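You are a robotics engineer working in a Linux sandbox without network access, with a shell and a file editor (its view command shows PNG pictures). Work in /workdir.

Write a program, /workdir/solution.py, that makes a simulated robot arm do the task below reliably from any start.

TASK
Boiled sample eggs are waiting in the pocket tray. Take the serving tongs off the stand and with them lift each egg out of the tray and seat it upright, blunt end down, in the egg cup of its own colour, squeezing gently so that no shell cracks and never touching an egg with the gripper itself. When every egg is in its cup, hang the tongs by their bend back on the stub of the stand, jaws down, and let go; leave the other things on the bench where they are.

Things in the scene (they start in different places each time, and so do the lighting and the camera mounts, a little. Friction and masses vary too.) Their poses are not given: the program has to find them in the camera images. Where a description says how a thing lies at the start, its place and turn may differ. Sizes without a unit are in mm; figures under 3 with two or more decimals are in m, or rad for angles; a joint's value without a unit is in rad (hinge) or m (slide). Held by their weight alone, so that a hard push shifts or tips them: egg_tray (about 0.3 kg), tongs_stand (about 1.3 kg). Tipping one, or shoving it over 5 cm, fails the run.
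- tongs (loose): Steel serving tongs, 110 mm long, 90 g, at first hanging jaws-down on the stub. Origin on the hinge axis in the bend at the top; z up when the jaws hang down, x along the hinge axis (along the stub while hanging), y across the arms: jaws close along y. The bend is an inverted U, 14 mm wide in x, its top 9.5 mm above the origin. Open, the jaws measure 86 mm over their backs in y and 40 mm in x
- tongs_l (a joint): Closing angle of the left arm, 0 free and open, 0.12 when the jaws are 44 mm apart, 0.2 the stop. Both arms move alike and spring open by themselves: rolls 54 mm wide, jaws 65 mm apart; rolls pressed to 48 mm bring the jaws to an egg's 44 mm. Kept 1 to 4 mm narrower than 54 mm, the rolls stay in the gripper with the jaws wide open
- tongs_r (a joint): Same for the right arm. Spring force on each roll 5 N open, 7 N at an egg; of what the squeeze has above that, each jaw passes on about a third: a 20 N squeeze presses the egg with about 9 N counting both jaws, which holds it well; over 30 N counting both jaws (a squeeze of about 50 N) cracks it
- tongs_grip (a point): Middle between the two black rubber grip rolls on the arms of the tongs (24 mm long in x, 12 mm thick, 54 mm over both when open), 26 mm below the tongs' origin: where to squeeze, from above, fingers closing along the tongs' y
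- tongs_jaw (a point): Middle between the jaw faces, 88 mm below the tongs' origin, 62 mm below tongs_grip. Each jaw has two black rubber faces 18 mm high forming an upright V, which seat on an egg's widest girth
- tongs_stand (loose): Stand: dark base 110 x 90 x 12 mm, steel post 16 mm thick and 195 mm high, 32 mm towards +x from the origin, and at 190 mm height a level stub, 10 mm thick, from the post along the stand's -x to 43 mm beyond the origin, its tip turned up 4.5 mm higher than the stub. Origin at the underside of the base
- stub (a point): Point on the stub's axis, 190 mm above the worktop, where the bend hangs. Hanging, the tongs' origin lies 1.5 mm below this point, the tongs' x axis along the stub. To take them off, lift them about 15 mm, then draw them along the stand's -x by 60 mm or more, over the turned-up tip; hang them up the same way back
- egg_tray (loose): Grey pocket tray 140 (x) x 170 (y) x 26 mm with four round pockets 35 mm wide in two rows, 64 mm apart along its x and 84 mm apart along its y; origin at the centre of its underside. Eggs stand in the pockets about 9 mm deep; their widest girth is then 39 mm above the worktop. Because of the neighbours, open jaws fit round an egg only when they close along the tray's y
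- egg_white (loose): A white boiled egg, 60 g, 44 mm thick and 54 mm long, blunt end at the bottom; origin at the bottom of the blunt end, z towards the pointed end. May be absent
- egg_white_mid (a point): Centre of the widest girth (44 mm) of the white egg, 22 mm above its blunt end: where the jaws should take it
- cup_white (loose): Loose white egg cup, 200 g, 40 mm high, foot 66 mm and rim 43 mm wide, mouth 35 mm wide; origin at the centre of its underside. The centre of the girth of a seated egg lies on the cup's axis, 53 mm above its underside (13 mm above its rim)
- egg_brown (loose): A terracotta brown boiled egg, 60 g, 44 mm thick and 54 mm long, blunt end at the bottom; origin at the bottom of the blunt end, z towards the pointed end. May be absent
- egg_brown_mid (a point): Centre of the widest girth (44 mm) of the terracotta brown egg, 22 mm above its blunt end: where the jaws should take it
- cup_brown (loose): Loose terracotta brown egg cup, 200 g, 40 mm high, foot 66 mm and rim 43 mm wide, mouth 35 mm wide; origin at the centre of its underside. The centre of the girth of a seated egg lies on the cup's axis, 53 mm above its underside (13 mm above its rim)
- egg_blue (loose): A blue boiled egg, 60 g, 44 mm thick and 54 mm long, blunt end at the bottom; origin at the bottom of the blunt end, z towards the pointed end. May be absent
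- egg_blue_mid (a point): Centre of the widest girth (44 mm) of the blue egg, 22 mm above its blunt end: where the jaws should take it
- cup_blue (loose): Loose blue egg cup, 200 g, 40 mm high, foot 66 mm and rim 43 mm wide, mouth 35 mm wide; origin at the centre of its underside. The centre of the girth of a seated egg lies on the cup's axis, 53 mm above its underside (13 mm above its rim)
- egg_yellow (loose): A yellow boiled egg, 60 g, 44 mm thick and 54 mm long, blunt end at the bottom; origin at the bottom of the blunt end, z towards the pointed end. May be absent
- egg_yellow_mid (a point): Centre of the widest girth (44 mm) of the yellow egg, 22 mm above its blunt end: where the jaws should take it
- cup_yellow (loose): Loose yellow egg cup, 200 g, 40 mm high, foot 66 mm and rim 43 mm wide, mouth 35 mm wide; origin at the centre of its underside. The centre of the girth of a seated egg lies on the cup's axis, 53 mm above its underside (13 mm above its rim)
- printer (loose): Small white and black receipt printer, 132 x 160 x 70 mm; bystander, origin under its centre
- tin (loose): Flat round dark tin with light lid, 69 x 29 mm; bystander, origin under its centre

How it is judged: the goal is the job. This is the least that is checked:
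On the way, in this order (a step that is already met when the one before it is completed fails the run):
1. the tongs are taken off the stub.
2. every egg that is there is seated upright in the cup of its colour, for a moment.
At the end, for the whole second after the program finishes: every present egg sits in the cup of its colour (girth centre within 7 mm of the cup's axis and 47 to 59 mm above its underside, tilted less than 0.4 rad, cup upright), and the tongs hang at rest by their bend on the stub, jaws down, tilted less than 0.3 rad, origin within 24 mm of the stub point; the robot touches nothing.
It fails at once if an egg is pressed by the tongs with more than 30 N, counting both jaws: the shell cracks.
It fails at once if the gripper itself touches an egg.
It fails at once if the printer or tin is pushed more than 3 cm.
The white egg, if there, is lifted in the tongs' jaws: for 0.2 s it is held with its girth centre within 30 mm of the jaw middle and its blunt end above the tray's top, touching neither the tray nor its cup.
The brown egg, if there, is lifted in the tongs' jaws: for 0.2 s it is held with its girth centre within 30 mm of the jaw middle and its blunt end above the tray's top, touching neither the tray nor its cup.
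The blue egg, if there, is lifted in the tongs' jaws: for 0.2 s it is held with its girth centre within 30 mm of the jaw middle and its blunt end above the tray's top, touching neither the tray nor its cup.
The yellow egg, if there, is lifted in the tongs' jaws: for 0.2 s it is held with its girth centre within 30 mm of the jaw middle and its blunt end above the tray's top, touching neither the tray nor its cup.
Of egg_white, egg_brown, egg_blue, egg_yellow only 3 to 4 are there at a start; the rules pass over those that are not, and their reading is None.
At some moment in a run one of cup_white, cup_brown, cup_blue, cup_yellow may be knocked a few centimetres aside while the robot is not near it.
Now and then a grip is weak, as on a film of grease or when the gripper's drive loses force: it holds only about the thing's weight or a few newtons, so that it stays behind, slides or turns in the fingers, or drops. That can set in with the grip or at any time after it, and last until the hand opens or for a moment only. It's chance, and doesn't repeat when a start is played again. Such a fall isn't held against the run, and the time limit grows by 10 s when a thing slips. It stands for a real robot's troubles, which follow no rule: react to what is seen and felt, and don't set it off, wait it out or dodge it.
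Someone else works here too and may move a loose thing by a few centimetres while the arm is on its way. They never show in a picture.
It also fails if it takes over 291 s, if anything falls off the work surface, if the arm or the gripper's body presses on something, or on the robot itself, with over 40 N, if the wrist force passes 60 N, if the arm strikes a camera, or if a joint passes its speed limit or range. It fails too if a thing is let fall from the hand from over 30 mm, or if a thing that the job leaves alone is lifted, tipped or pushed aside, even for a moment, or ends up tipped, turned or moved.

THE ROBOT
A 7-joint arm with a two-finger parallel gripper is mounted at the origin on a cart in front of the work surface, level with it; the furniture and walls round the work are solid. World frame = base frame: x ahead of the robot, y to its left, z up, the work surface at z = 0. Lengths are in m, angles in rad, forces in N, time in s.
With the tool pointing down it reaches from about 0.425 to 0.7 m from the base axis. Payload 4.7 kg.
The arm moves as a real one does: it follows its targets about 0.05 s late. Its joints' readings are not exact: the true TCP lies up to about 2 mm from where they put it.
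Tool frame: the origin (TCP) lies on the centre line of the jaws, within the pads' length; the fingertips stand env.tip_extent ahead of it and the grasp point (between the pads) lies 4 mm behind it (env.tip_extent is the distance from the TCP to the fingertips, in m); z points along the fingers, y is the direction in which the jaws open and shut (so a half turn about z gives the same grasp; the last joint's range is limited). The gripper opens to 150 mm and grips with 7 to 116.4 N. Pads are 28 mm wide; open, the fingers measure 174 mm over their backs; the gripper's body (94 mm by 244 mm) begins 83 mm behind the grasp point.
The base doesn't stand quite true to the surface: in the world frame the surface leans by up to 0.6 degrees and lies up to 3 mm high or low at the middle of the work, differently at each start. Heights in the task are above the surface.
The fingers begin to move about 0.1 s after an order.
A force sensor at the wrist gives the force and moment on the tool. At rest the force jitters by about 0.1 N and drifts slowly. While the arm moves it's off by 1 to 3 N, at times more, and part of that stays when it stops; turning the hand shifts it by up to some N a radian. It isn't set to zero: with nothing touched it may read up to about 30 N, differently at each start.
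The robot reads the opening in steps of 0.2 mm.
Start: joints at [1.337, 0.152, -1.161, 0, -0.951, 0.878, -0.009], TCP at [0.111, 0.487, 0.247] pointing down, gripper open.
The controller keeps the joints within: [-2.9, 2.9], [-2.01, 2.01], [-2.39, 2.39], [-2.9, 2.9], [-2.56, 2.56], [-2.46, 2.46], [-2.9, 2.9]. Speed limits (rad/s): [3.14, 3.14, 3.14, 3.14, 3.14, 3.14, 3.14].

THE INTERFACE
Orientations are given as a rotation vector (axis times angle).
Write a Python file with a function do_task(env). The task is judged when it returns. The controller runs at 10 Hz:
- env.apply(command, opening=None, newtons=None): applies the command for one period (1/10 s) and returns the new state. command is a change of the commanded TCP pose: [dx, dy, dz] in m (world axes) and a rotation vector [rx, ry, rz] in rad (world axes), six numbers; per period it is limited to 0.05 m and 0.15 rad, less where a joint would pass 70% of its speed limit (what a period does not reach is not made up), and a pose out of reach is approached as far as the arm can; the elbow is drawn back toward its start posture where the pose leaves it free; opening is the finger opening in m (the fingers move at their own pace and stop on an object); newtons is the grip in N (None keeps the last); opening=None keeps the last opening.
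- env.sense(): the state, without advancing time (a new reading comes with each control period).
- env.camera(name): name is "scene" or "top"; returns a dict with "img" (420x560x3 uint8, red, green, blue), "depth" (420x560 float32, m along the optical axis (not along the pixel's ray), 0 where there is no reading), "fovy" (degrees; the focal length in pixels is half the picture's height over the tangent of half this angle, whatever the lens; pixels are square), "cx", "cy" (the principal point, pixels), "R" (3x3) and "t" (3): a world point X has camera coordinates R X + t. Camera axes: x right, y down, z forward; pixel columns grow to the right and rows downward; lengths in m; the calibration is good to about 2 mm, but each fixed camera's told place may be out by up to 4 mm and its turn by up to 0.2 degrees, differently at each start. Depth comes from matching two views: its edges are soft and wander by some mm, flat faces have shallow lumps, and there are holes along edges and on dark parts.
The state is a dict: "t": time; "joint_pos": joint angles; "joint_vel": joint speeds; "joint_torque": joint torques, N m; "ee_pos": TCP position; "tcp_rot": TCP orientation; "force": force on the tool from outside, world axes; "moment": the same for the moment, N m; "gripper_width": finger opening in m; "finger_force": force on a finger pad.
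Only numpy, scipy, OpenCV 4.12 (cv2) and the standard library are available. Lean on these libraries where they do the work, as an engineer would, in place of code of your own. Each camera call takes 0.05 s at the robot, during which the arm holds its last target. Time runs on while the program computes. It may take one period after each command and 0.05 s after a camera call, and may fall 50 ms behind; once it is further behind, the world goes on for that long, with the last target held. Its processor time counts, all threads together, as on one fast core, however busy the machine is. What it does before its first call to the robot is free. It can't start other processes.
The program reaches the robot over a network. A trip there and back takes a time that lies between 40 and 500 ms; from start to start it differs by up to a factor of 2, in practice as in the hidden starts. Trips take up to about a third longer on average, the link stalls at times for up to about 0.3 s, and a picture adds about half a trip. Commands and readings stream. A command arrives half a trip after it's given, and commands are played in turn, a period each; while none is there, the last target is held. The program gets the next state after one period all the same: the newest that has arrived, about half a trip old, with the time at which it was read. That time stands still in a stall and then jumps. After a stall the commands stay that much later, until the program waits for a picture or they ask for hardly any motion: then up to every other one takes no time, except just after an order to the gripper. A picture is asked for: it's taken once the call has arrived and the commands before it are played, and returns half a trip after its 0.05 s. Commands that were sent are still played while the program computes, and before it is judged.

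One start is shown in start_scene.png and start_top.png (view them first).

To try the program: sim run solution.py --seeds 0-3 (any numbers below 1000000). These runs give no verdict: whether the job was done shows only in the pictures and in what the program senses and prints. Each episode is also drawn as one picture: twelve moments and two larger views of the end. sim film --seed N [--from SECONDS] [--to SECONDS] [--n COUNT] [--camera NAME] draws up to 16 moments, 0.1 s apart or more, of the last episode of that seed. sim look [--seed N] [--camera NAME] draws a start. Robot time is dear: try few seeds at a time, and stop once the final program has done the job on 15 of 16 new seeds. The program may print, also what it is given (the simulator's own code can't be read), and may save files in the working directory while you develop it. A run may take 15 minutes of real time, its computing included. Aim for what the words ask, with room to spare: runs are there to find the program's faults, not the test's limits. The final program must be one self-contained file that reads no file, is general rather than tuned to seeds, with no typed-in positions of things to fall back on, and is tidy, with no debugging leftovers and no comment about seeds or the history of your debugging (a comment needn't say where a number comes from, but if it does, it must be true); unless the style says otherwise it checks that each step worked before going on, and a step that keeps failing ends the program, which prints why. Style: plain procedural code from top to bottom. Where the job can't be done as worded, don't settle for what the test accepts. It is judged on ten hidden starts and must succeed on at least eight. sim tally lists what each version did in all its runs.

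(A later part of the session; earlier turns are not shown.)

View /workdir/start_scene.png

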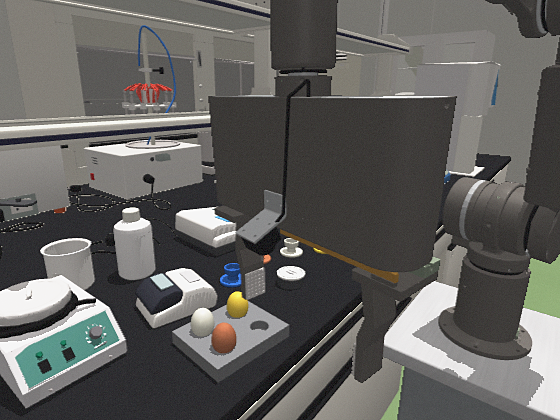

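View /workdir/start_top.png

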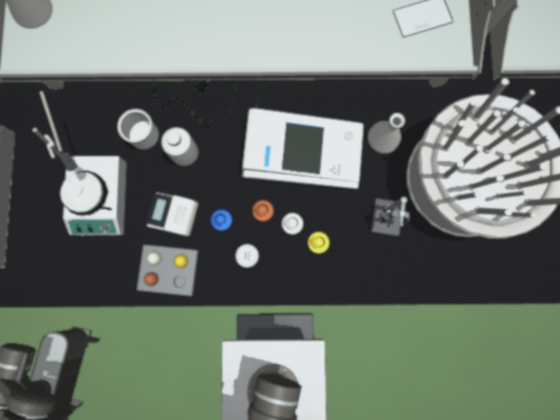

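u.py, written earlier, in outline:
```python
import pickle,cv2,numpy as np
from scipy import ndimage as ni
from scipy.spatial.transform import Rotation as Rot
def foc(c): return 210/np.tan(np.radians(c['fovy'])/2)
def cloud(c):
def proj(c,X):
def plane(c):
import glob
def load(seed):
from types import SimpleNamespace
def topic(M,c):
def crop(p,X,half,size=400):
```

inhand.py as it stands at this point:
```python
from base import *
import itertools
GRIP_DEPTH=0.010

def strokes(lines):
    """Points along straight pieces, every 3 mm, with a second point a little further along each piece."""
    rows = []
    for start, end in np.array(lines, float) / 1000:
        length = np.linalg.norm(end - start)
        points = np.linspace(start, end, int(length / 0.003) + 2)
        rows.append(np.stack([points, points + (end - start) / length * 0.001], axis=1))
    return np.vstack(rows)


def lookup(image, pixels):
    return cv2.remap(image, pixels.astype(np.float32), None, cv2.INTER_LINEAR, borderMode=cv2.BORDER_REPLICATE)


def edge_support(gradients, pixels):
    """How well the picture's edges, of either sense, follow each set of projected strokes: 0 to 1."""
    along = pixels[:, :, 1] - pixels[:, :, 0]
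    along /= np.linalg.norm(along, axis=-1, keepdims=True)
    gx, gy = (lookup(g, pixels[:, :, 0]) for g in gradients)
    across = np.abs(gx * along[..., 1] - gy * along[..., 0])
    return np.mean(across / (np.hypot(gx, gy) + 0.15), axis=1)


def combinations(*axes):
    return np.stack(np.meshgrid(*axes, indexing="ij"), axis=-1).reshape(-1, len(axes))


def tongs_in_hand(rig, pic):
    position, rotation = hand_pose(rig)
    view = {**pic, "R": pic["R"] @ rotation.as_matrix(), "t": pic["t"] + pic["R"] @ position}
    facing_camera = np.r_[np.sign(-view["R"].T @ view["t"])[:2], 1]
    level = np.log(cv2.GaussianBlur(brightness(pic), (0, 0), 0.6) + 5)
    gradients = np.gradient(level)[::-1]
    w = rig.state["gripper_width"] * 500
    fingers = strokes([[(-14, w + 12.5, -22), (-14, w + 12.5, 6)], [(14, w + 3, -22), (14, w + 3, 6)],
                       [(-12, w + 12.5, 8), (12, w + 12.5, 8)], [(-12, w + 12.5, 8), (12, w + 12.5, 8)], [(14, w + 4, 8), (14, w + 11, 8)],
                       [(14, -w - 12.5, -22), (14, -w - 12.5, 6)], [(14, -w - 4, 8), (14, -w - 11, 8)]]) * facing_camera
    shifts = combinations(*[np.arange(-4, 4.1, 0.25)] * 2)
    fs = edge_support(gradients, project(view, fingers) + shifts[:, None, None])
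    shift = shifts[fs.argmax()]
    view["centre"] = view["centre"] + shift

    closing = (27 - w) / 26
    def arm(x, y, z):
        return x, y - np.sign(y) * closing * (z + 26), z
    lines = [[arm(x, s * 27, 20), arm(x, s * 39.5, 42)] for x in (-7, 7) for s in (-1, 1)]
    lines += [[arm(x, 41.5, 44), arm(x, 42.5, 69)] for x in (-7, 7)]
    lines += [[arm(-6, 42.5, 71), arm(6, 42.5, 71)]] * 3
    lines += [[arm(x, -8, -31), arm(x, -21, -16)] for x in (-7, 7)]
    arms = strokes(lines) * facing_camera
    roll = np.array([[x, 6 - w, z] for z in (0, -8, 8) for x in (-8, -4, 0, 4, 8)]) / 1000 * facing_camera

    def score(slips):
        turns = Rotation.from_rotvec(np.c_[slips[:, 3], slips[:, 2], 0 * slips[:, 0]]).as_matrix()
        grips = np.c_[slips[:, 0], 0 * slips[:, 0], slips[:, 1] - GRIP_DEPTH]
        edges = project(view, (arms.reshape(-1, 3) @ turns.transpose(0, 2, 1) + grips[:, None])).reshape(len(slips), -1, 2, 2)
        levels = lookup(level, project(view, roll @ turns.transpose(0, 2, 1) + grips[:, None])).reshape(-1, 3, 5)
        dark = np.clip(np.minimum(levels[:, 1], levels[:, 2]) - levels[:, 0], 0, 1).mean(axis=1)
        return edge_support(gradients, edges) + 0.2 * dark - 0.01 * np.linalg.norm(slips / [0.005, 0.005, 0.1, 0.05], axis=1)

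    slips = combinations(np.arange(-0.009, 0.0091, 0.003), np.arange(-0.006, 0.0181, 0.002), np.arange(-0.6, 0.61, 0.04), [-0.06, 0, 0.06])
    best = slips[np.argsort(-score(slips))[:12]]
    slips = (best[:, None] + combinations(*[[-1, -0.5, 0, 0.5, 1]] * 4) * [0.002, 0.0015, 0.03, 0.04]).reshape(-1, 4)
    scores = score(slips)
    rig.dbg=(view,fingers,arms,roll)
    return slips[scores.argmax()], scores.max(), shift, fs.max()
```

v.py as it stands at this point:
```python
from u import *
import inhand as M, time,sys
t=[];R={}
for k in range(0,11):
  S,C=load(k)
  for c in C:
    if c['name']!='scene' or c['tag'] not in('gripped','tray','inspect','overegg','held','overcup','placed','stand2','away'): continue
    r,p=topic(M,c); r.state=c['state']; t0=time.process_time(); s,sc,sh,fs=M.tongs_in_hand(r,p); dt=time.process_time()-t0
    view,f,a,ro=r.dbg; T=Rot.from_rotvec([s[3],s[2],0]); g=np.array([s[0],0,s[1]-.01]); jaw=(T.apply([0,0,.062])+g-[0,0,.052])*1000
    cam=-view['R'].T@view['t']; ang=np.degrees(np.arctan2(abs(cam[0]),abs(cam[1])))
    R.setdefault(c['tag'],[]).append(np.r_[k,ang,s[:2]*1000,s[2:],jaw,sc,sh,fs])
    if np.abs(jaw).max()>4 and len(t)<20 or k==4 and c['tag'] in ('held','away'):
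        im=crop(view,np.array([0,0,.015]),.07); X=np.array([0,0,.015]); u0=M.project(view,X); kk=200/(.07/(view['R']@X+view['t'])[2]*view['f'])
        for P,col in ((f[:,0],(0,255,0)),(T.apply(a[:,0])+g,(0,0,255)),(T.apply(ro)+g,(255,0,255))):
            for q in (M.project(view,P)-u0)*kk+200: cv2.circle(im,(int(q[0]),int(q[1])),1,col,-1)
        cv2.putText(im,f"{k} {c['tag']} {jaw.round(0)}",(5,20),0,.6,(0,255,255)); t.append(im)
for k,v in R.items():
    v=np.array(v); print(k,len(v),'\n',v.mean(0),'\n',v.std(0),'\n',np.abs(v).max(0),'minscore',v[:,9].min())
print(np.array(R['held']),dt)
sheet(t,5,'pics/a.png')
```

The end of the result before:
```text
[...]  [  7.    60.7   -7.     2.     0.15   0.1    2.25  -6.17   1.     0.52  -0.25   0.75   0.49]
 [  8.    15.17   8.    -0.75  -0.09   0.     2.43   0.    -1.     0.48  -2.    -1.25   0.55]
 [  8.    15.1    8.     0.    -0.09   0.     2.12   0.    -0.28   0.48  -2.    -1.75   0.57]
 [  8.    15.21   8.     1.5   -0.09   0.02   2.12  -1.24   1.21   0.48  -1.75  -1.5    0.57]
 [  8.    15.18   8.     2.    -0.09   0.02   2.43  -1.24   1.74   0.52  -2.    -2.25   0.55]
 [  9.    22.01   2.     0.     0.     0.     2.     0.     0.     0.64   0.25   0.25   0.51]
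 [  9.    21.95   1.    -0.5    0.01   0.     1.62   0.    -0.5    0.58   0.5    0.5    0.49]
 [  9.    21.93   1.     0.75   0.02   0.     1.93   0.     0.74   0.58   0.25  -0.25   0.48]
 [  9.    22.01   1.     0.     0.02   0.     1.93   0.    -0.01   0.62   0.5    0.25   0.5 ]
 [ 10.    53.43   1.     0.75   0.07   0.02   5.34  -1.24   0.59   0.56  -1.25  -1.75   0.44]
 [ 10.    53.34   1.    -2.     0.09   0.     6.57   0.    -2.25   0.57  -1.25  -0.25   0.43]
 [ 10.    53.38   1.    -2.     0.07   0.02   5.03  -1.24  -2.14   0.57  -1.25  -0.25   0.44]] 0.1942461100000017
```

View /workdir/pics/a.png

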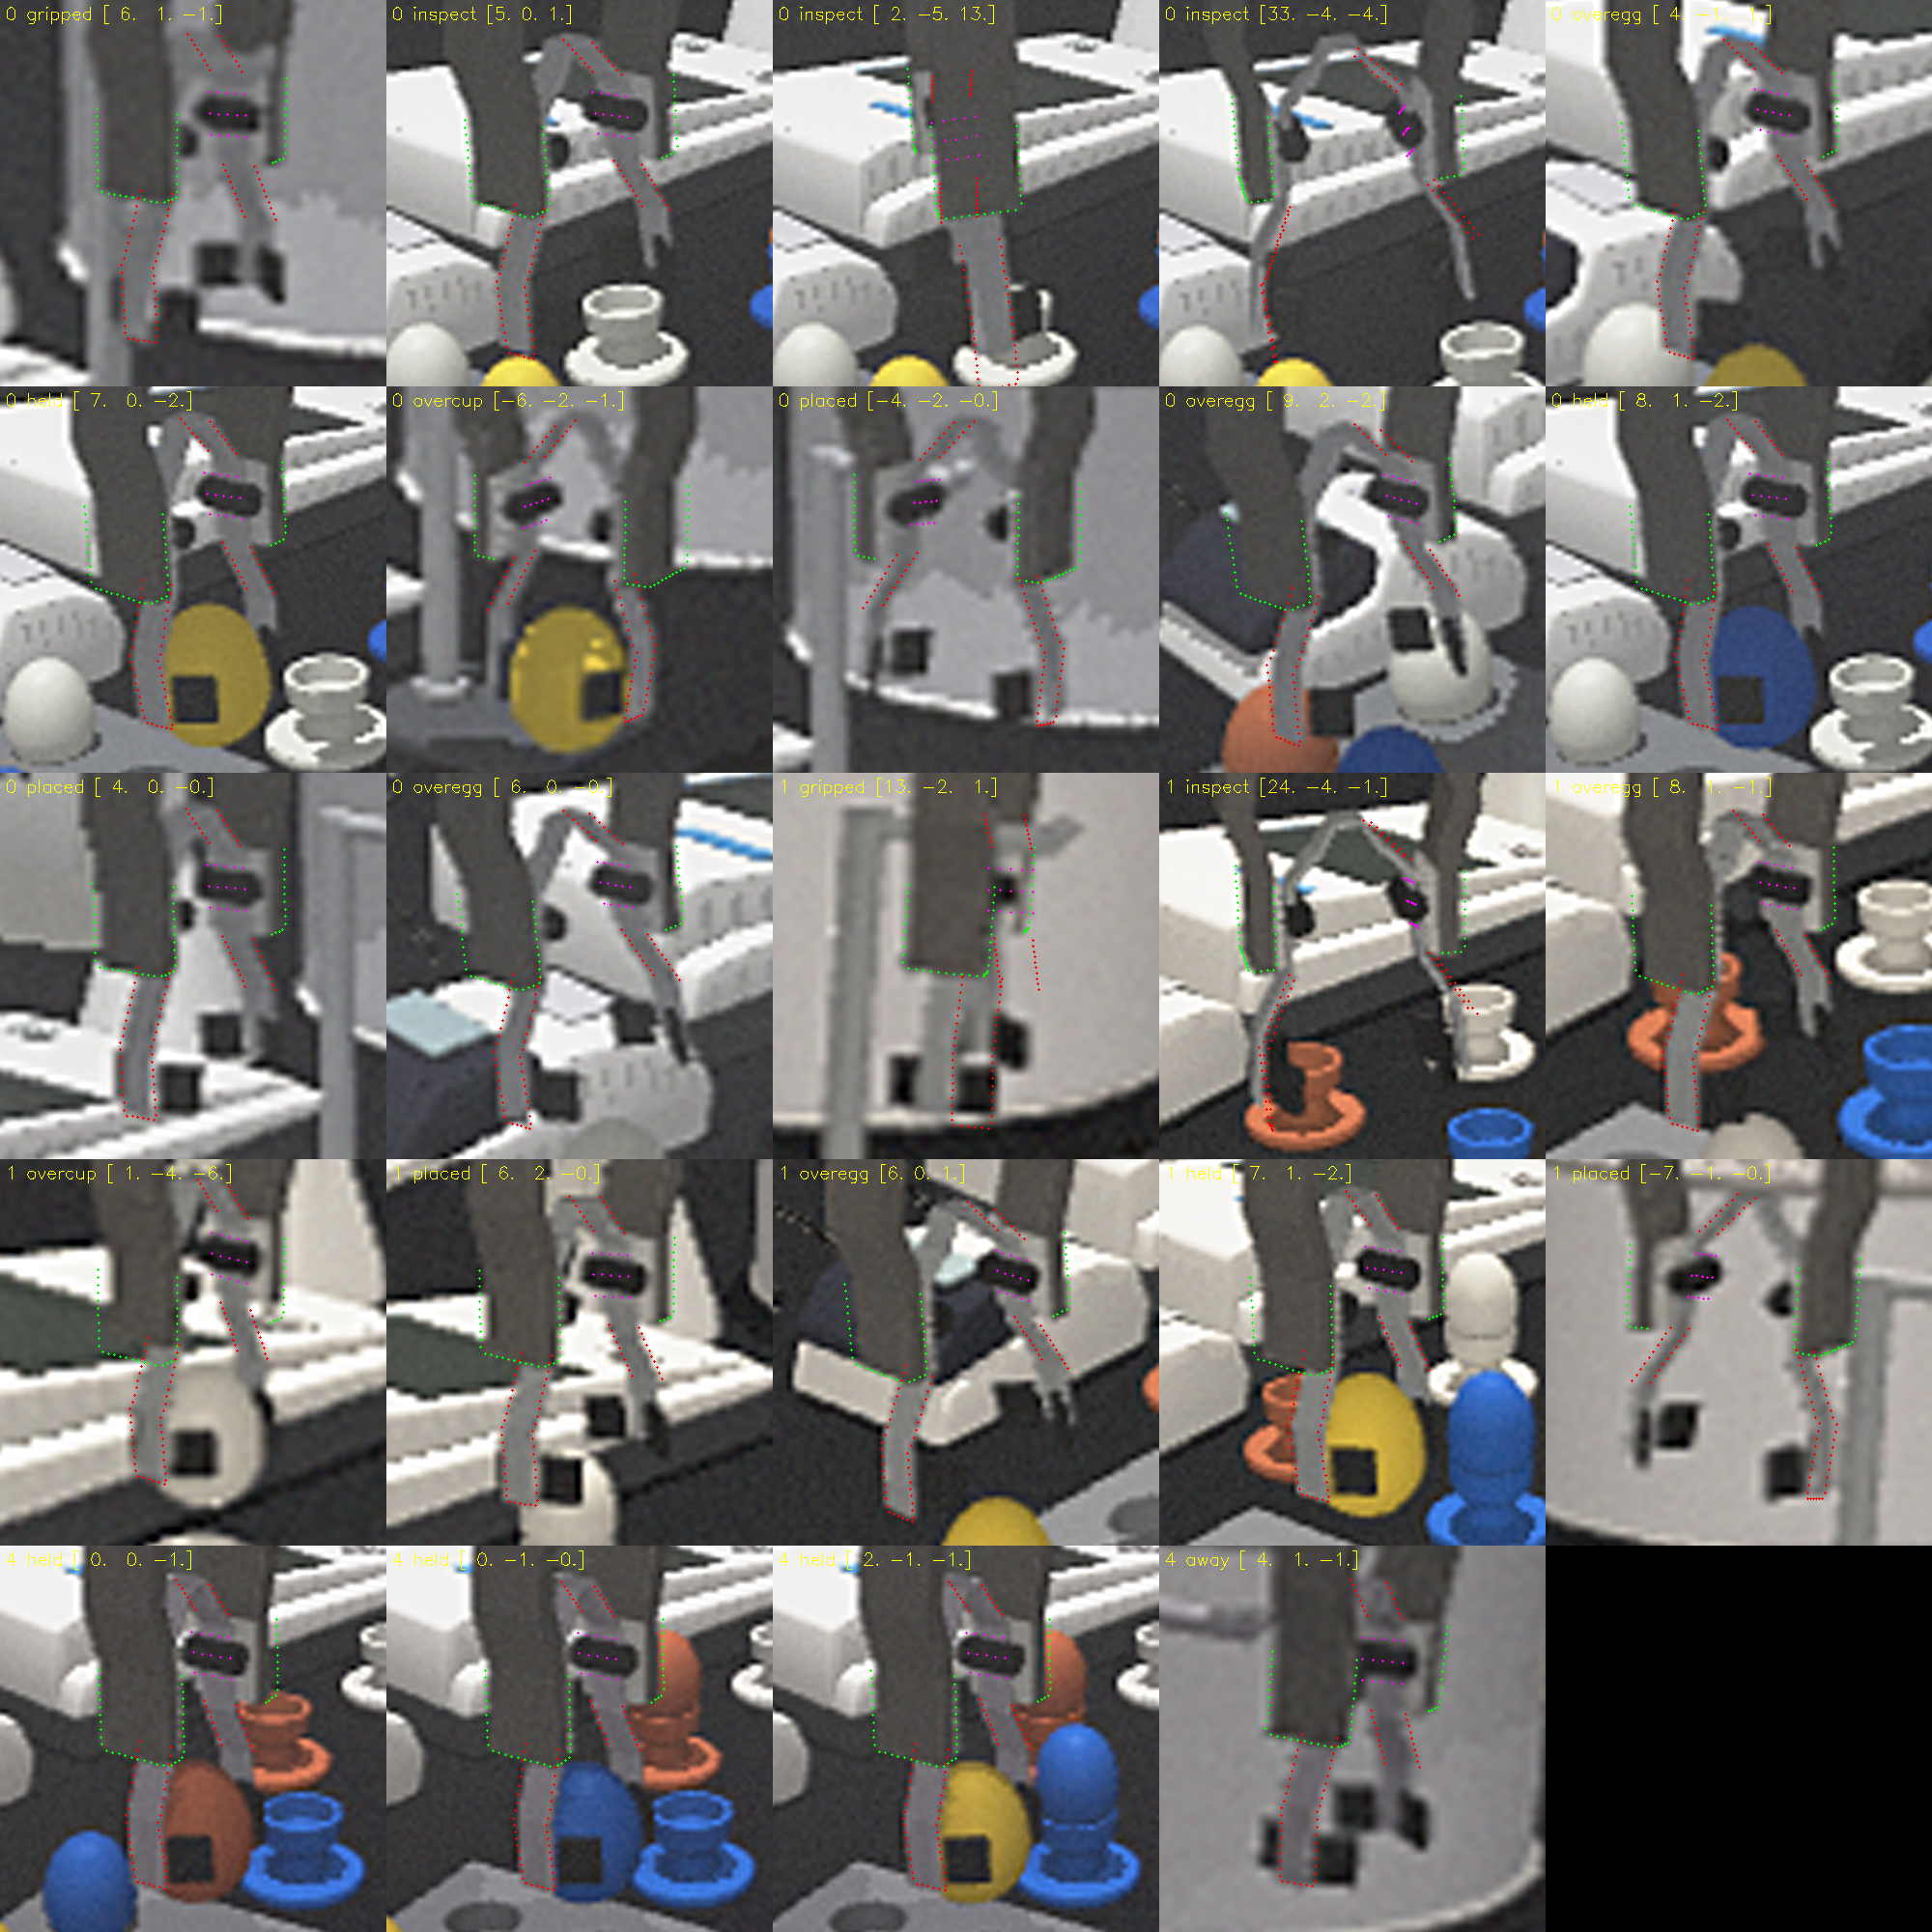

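```bash
cd /workdir; cat > v2.py <<'E'
from u import *
import inhand as M
from scipy.optimize import minimize
V=[]
for k in range(0,11):
  S,C=load(k)
  for c in C:
    if c['name']!='scene' or c['tag'] not in('tray','inspect','overegg','held','overcup','stand2'): continue
    r,pic=topic(M,c); r.state=c['state']; position,rotation=M.hand_pose(r)
    view = {**pic, "R": pic["R"] @ rotation.as_matrix(), "t": pic["t"] + pic["R"] @ position}
    cam=-view["R"].T @ view["t"]; ang=np.degrees(np.arctan2(abs(cam[0]),abs(cam[1])))
    if ang<15 or ang>65: continue
    level = np.log(cv2.GaussianBlur(M.brightness(pic), (0, 0), 0.6) + 5)
    V.append([view,np.r_[np.sign(cam)[:2],1],np.gradient(level)[::-1],r.state['gripper_width']*500,np.zeros(2)])
print(len(V))
def st(lines,ns):
    rows=[]
    for (a,b),n in zip(np.array(lines,float)/1000,ns):
        p=np.linspace(a,b,n); rows.append(np.stack([p,p+(b-a)/np.linalg.norm(b-a)*.001],1))
    return np.vstack(rows)
def fing(q,w):
    o,i,h,o2=q
    return st([[(-h,w+o,-22),(-h,w+o,6)],[(h,w+i,-22),(h,w+i,6)],[(-12,w+o,8),(12,w+o,8)],[(h,-w-o2,-22),(h,-w-o2,6)],[(h,-w-3,8),(h,-w-o2+1,8)]],[10,10,16,10,3])
def arms(q,w):
    cl=(27-w)/26; A=lambda x,y,z:(x,y-np.sign(y)*cl*(z+26),z-10)
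    L=[[A(x,q[0],22),A(x,q[1],40)] for x in(-q[9],q[9])]+[[A(x,-q[2],20),A(x,-q[3],40)] for x in(-q[9],q[9])]+[[A(x,q[4],46),A(x,q[5],68)] for x in(-q[9],q[9])]+[[A(-6,q[5],q[6]),A(6,q[5],q[6])]]+[[A(x,-q[7],-30),A(x,-q[8],-17)] for x in(-q[9],q[9])]
    return st(L,[8]*6+[16,6,6])
def sup(v,P,sh): 
    px=M.project(v[0],P*v[1])+sh[:,None,None]; al=px[:,:,1]-px[:,:,0]; al/=np.linalg.norm(al,axis=-1,keepdims=True)
    gx,gy=(M.lookup(g,px[:,:,0]) for g in v[2]); a=np.abs(gx*al[...,1]-gy*al[...,0]); return (a/(a+.4)).mean(1)
f=np.array([11,2,14,11.]); a=np.array([27,37,27,37,39,40,71,8,20,7.])
SH=M.combinations(*[np.arange(-4,4.1,.25)]*2)
for it in range(4):
    for v in V: v[4]=SH[(sup(v,fing(f,v[3]),SH)+(it>0)*.5*sup(v,arms(a,v[3]),SH)).argmax()][None]
    for q,fn in((f,fing),(a,arms)):
      for rep in range(2):
        for j in range(len(q)):
            ds=np.arange(-2,2.1,.5); sc=[]
            for d in ds:
                qq=q.copy(); qq[j]+=d; sc.append(np.mean([sup(v,fn(qq,v[3]),v[4])[0] for v in V]))
            q[j]+=ds[np.argmax(sc)]
      print(q,max(sc))
E
python3 v2.py
```

```text
114
[11.   1.  13.5 10.5] 0.35787346024452904
[25.  34.  27.  39.  35.5 40.5 73.5  4.5 20.5  8.5] 0.26722333643073826
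[11.   0.5 13.5 10. ] 0.36093709878439634
[25.5 35.  26.5 39.  36.5 40.  73.5  5.5 20.   8. ] 0.28454823202089075
[11.   0.5 13.5  9.5] 0.3615004048305768
[25.5 35.5 26.5 39.  36.5 40.  73.5  5.5 20.5  8. ] 0.2857305725590104
[11.   0.5 13.5  9.5] 0.36179533564701427
[25.5 35.5 26.5 38.5 37.  40.  73.5  5.  20.5  8. ] 0.285805478742369
```

```bash
cd /workdir; python3 - <<'E'
s=open('inhand.py').read()
a=s.index("    fingers = strokes"); b=s.index("    shifts =")
s=s[:a]+'''    fingers = strokes([[(-13.5, w + 11, -22), (-13.5, w + 11, 6)], [(13.5, w + 0.5, -22), (13.5, w + 0.5, 6)],
                       [(13.5, -w - 9.5, -22), (13.5, -w - 9.5, 6)], [(13.5, -w - 3, 8), (13.5, -w - 8.5, 8)]]
                      + 2 * [[(-12, w + 11, 8), (12, w + 11, 8)]]) * facing_camera
'''+s[b:]
a=s.index("    lines = [[arm"); b=s.index("    arms = strokes")
s=s[:a]+'''    pieces = [(25.5, 22, 35.5, 40), (37, 46, 40, 68), (-26.5, 20, -38.5, 40), (-5, -30, -20.5, -17)]
    lines = [[arm(x, y0, z0), arm(x, y1, z1)] for y0, z0, y1, z1 in pieces for x in (-8, 8)]
    lines += 3 * [[arm(-6, 40, 73.5), arm(6, 40, 73.5)]]
'''+s[b:]
s=s.replace("np.mean(across / (np.hypot(gx, gy) + 0.15), axis=1)","np.mean(across / (np.hypot(gx, gy) + 0.25), axis=1)")
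open('inhand.py','w').write(s)
s=open('v.py').read()
s=s.replace("    R.setdefault","    if not (15<ang<60 or c['tag'] in('gripped','away')): continue\n    R.setdefault").replace("print(np.array(R['held']),dt)","print(np.array(R['gripped']),dt)")
open('v.py','w').write(s)
E
python3 v.py
```

View /workdir/pics/a.png

```text
gripped 10 
 [ 5.2  22.99  4.   -1.27  0.06 -0.04  7.43  2.35 -1.63  0.47 -0.47 -0.03  0.44] 
 [3.25 7.72 4.24 0.89 0.08 0.03 5.31 1.79 0.98 0.07 0.89 0.96 0.04] 
 [10.   35.34 10.    2.75  0.16  0.08 15.88  4.95  3.29  0.63  2.    1.5   0.53] minscore 0.3649440241086503
tray 10 
 [ 5.2  30.26 -0.5  -0.05  0.01  0.02  0.4  -1.24 -0.11  0.52 -0.42  0.    0.46] 
 [3.25 0.75 0.92 0.82 0.01 0.03 1.6  2.   0.8  0.06 0.97 1.02 0.04] 
 [10.   31.22  3.    1.5   0.03  0.08  3.    4.95  1.45  0.62  2.    2.    0.55] minscore 0.455414619022093
inspect 10 
 [ 5.2  43.72  0.4  -0.15 -0.    0.    0.37 -0.12 -0.18  0.54 -0.65 -0.17  0.52] 
 [3.25 1.2  0.49 0.45 0.03 0.01 2.11 0.67 0.45 0.06 1.22 1.31 0.05] 
 [10.   45.24  1.    0.75  0.07  0.02  5.03  1.24  0.78  0.65  2.5   2.5   0.6 ] minscore 0.45088062468642254
overegg 23 
 [ 5.22 38.43  1.91 -1.04  0.02 -0.03  3.11  2.1  -1.17  0.54 -0.98 -0.46  0.45] 
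 [ 3.36 13.17  2.1   1.03  0.04  0.03  2.91  2.05  1.13  0.06  1.4   0.79  0.08] 
 [10.   59.39  5.    3.5   0.11  0.1   9.79  6.19  3.83  0.63  4.    1.5   0.58] minscore 0.4263192640030725
held 25 
 [ 5.84 32.57  1.76 -0.74 -0.01 -0.01  1.05  0.59 -0.85  0.48 -0.8  -0.67  0.43] 
 [ 3.23 13.16  3.02  0.59  0.06  0.02  1.86  1.06  0.61  0.06  1.27  0.8   0.04] 
 [10.   53.43  8.    2.5   0.11  0.04  4.95  2.48  2.8   0.62  2.75  1.5   0.48] minscore 0.4027853237722608
overcup 30 
 [ 5.53 43.87  0.83 -1.16 -0.02  0.   -0.57 -0.13 -1.42  0.54 -0.68  0.1   0.44] 
 [3.13 9.57 2.37 2.13 0.08 0.03 6.46 2.07 2.49 0.08 0.88 1.25 0.08] 
 [10.   59.51  7.    7.5   0.29  0.1  24.11  6.18  8.01  0.69  2.5   3.75  0.56] minscore 0.3917926744298948
placed 30 
 [ 5.53 43.87  0.23 -0.76 -0.02 -0.01 -0.86  0.33 -0.99  0.53 -0.68  0.11  0.43] 
 [3.13 9.56 2.68 1.62 0.08 0.04 5.21 2.24 1.71 0.07 1.04 1.2  0.06] 
 [10.   59.52  9.    7.5   0.31  0.1  18.91  6.19  7.89  0.67  4.    3.75  0.58] minscore 0.38928369452743194
stand2 9 
 [ 5.78 38.82 -0.11 -0.69 -0.01  0.01 -0.46 -0.41 -0.74  0.55 -0.75  0.17  0.45] 
 [2.9  1.03 1.1  1.4  0.03 0.02 1.16 1.31 1.39 0.08 0.88 1.54 0.05] 
 [10.   40.2   2.    3.25  0.05  0.04  2.    2.48  3.25  0.66  2.25  3.    0.51] minscore 0.44173038347021953
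away 9 
 [ 5.78 23.96  3.56 -0.44  0.04  0.    5.78 -0.14 -0.87  0.47 -0.69 -0.11  0.45] 
 [ 2.9  17.86  4.37  1.56  0.09  0.06  5.44  3.88  1.52  0.05  0.9   1.02  0.05] 
 [10.   70.36 11.    2.75  0.17  0.1  16.48  6.19  3.84  0.57  2.5   1.75  0.53] minscore 0.3850795076332089
[[ 0.   35.34  0.   -2.    0.09 -0.04  5.57  2.48 -2.3   0.41  1.25  0.5   0.4 ]
 [ 1.   11.7  10.   -0.5   0.05  0.   13.1   0.   -0.58  0.44 -1.    1.    0.45]
 [ 2.   23.28  5.   -0.75 -0.01 -0.06  4.07  3.72 -0.87  0.63 -1.    1.5   0.53]
 [ 4.   30.03 -2.   -1.5   0.08 -0.02  2.95  1.24 -1.71  0.45 -0.75 -0.75  0.43]
 [ 5.   21.23  6.   -2.    0.16 -0.06 15.87  3.7  -2.9   0.53 -2.   -1.    0.4 ]
 [ 6.   11.43  8.    0.   -0.13  0.02 -0.04 -1.24 -0.54  0.36 -1.25 -1.    0.44]
 [ 7.   23.    3.   -1.25  0.01 -0.04  3.62  2.48 -1.3   0.46  0.    0.75  0.39]
 [ 8.   29.95 -1.    0.    0.11 -0.06  5.8   3.71 -0.49  0.45 -0.5  -1.5   0.44]
 [ 9.   15.68 10.   -2.    0.1  -0.04 15.88  2.48 -2.33  0.48  0.5   0.5   0.47]
 [10.   28.24  1.   -2.75  0.11 -0.08  7.49  4.95 -3.29  0.44  0.   -0.25  0.42]] 0.17969729
```

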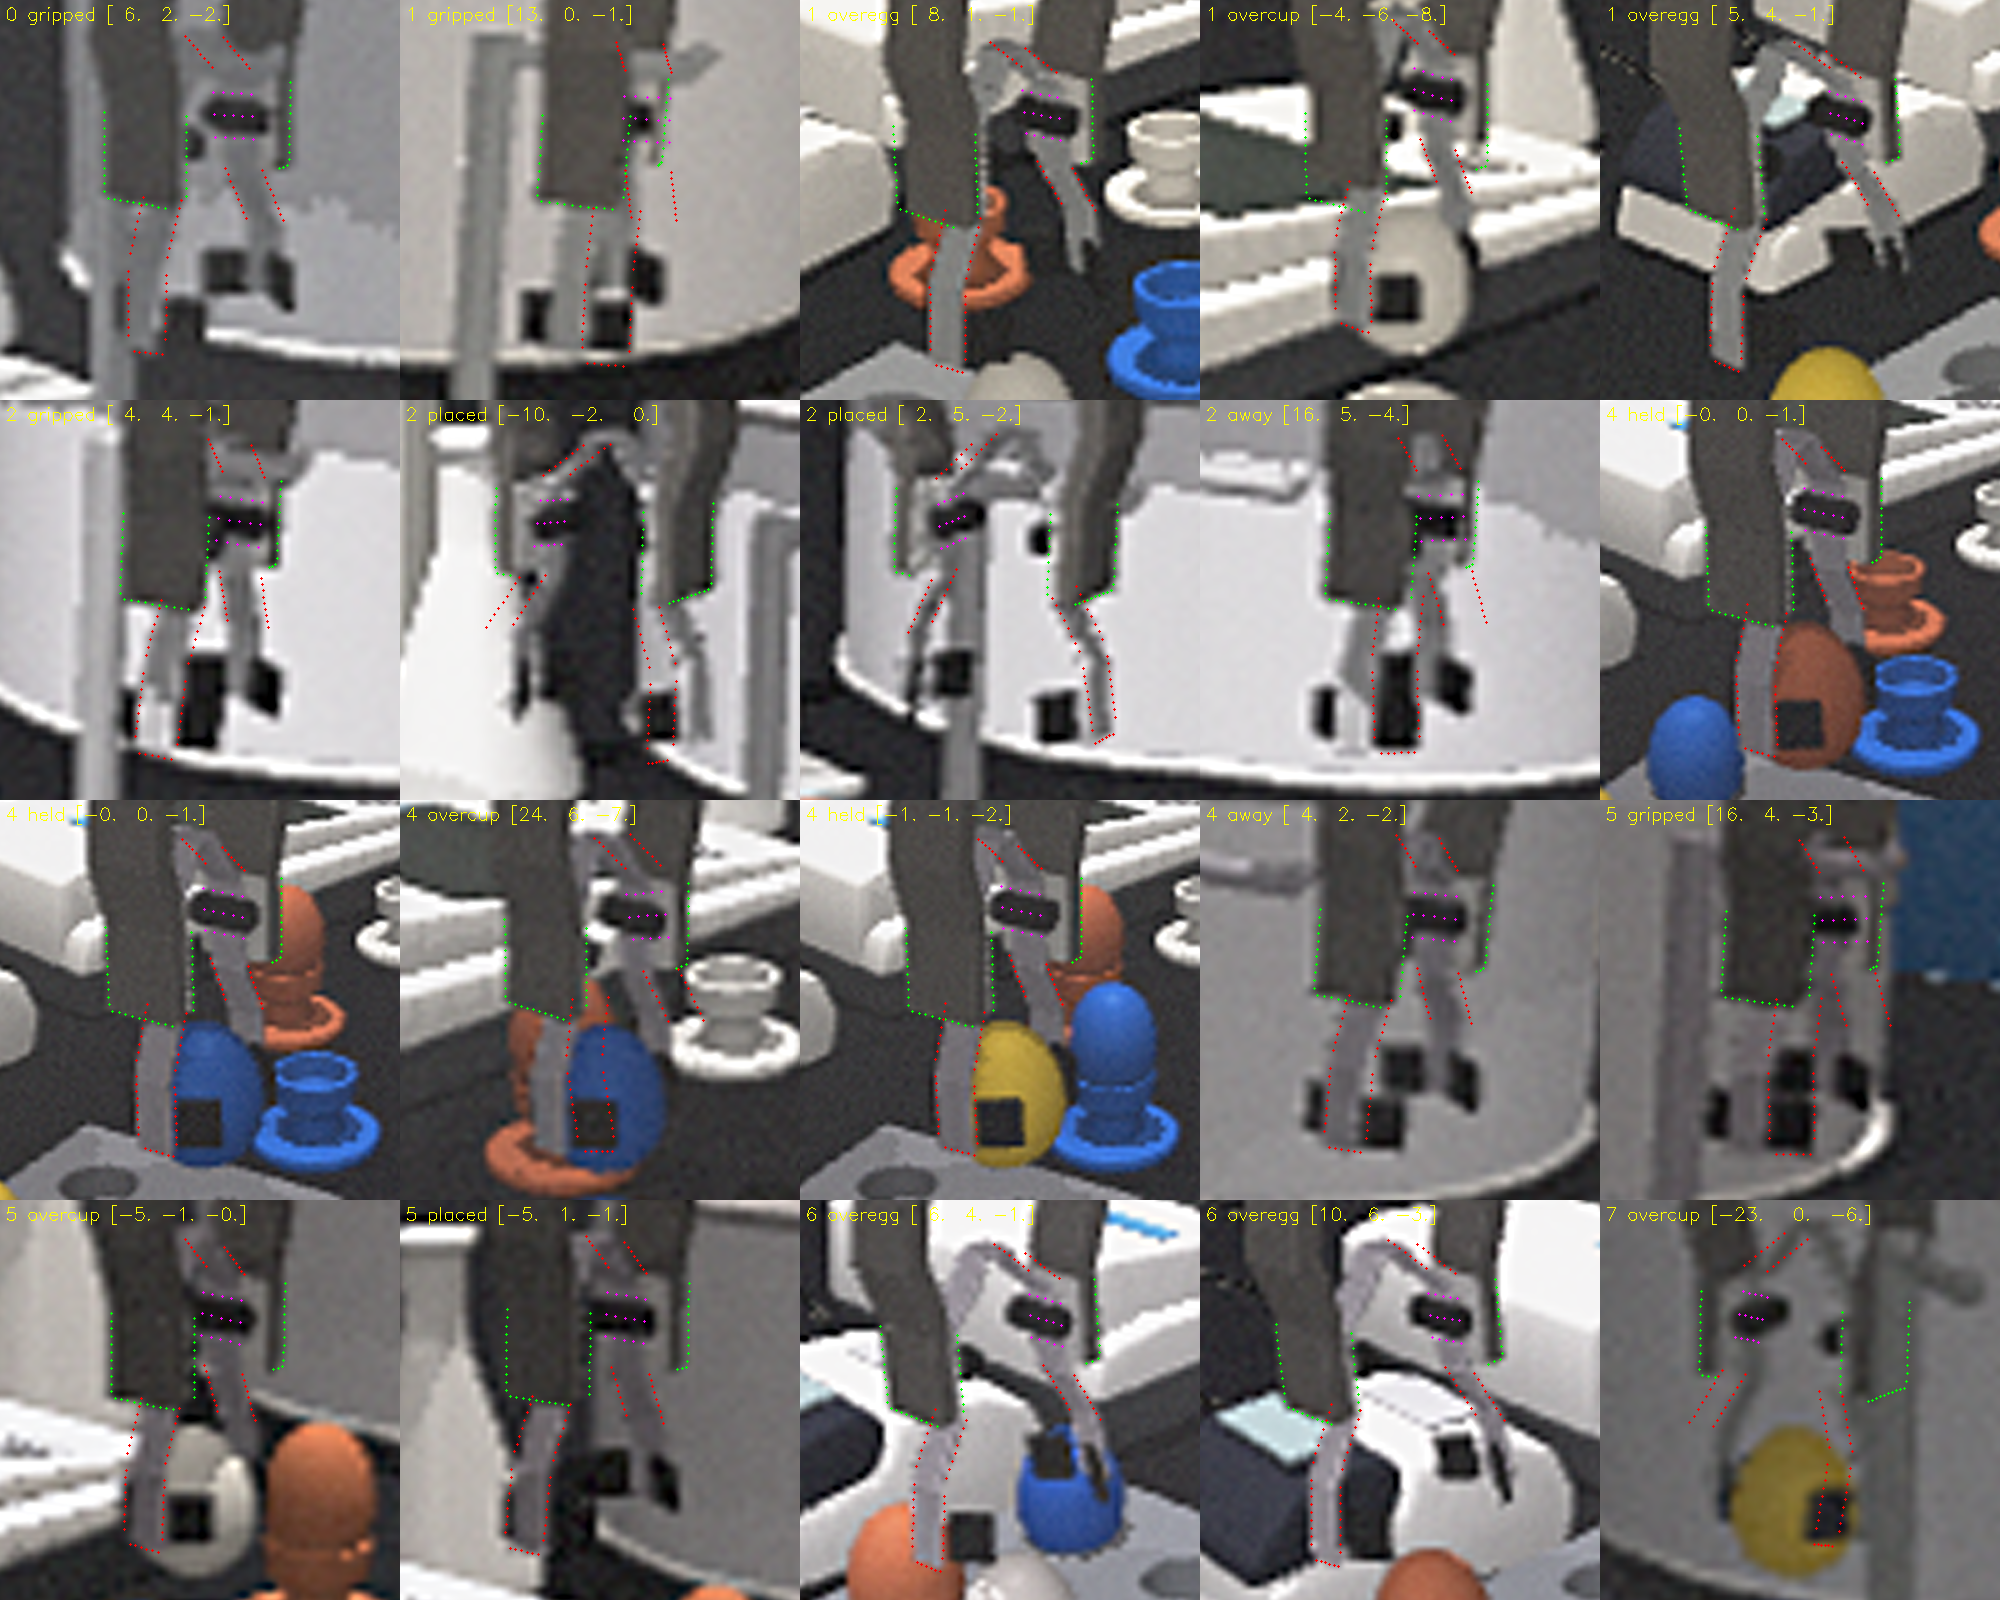

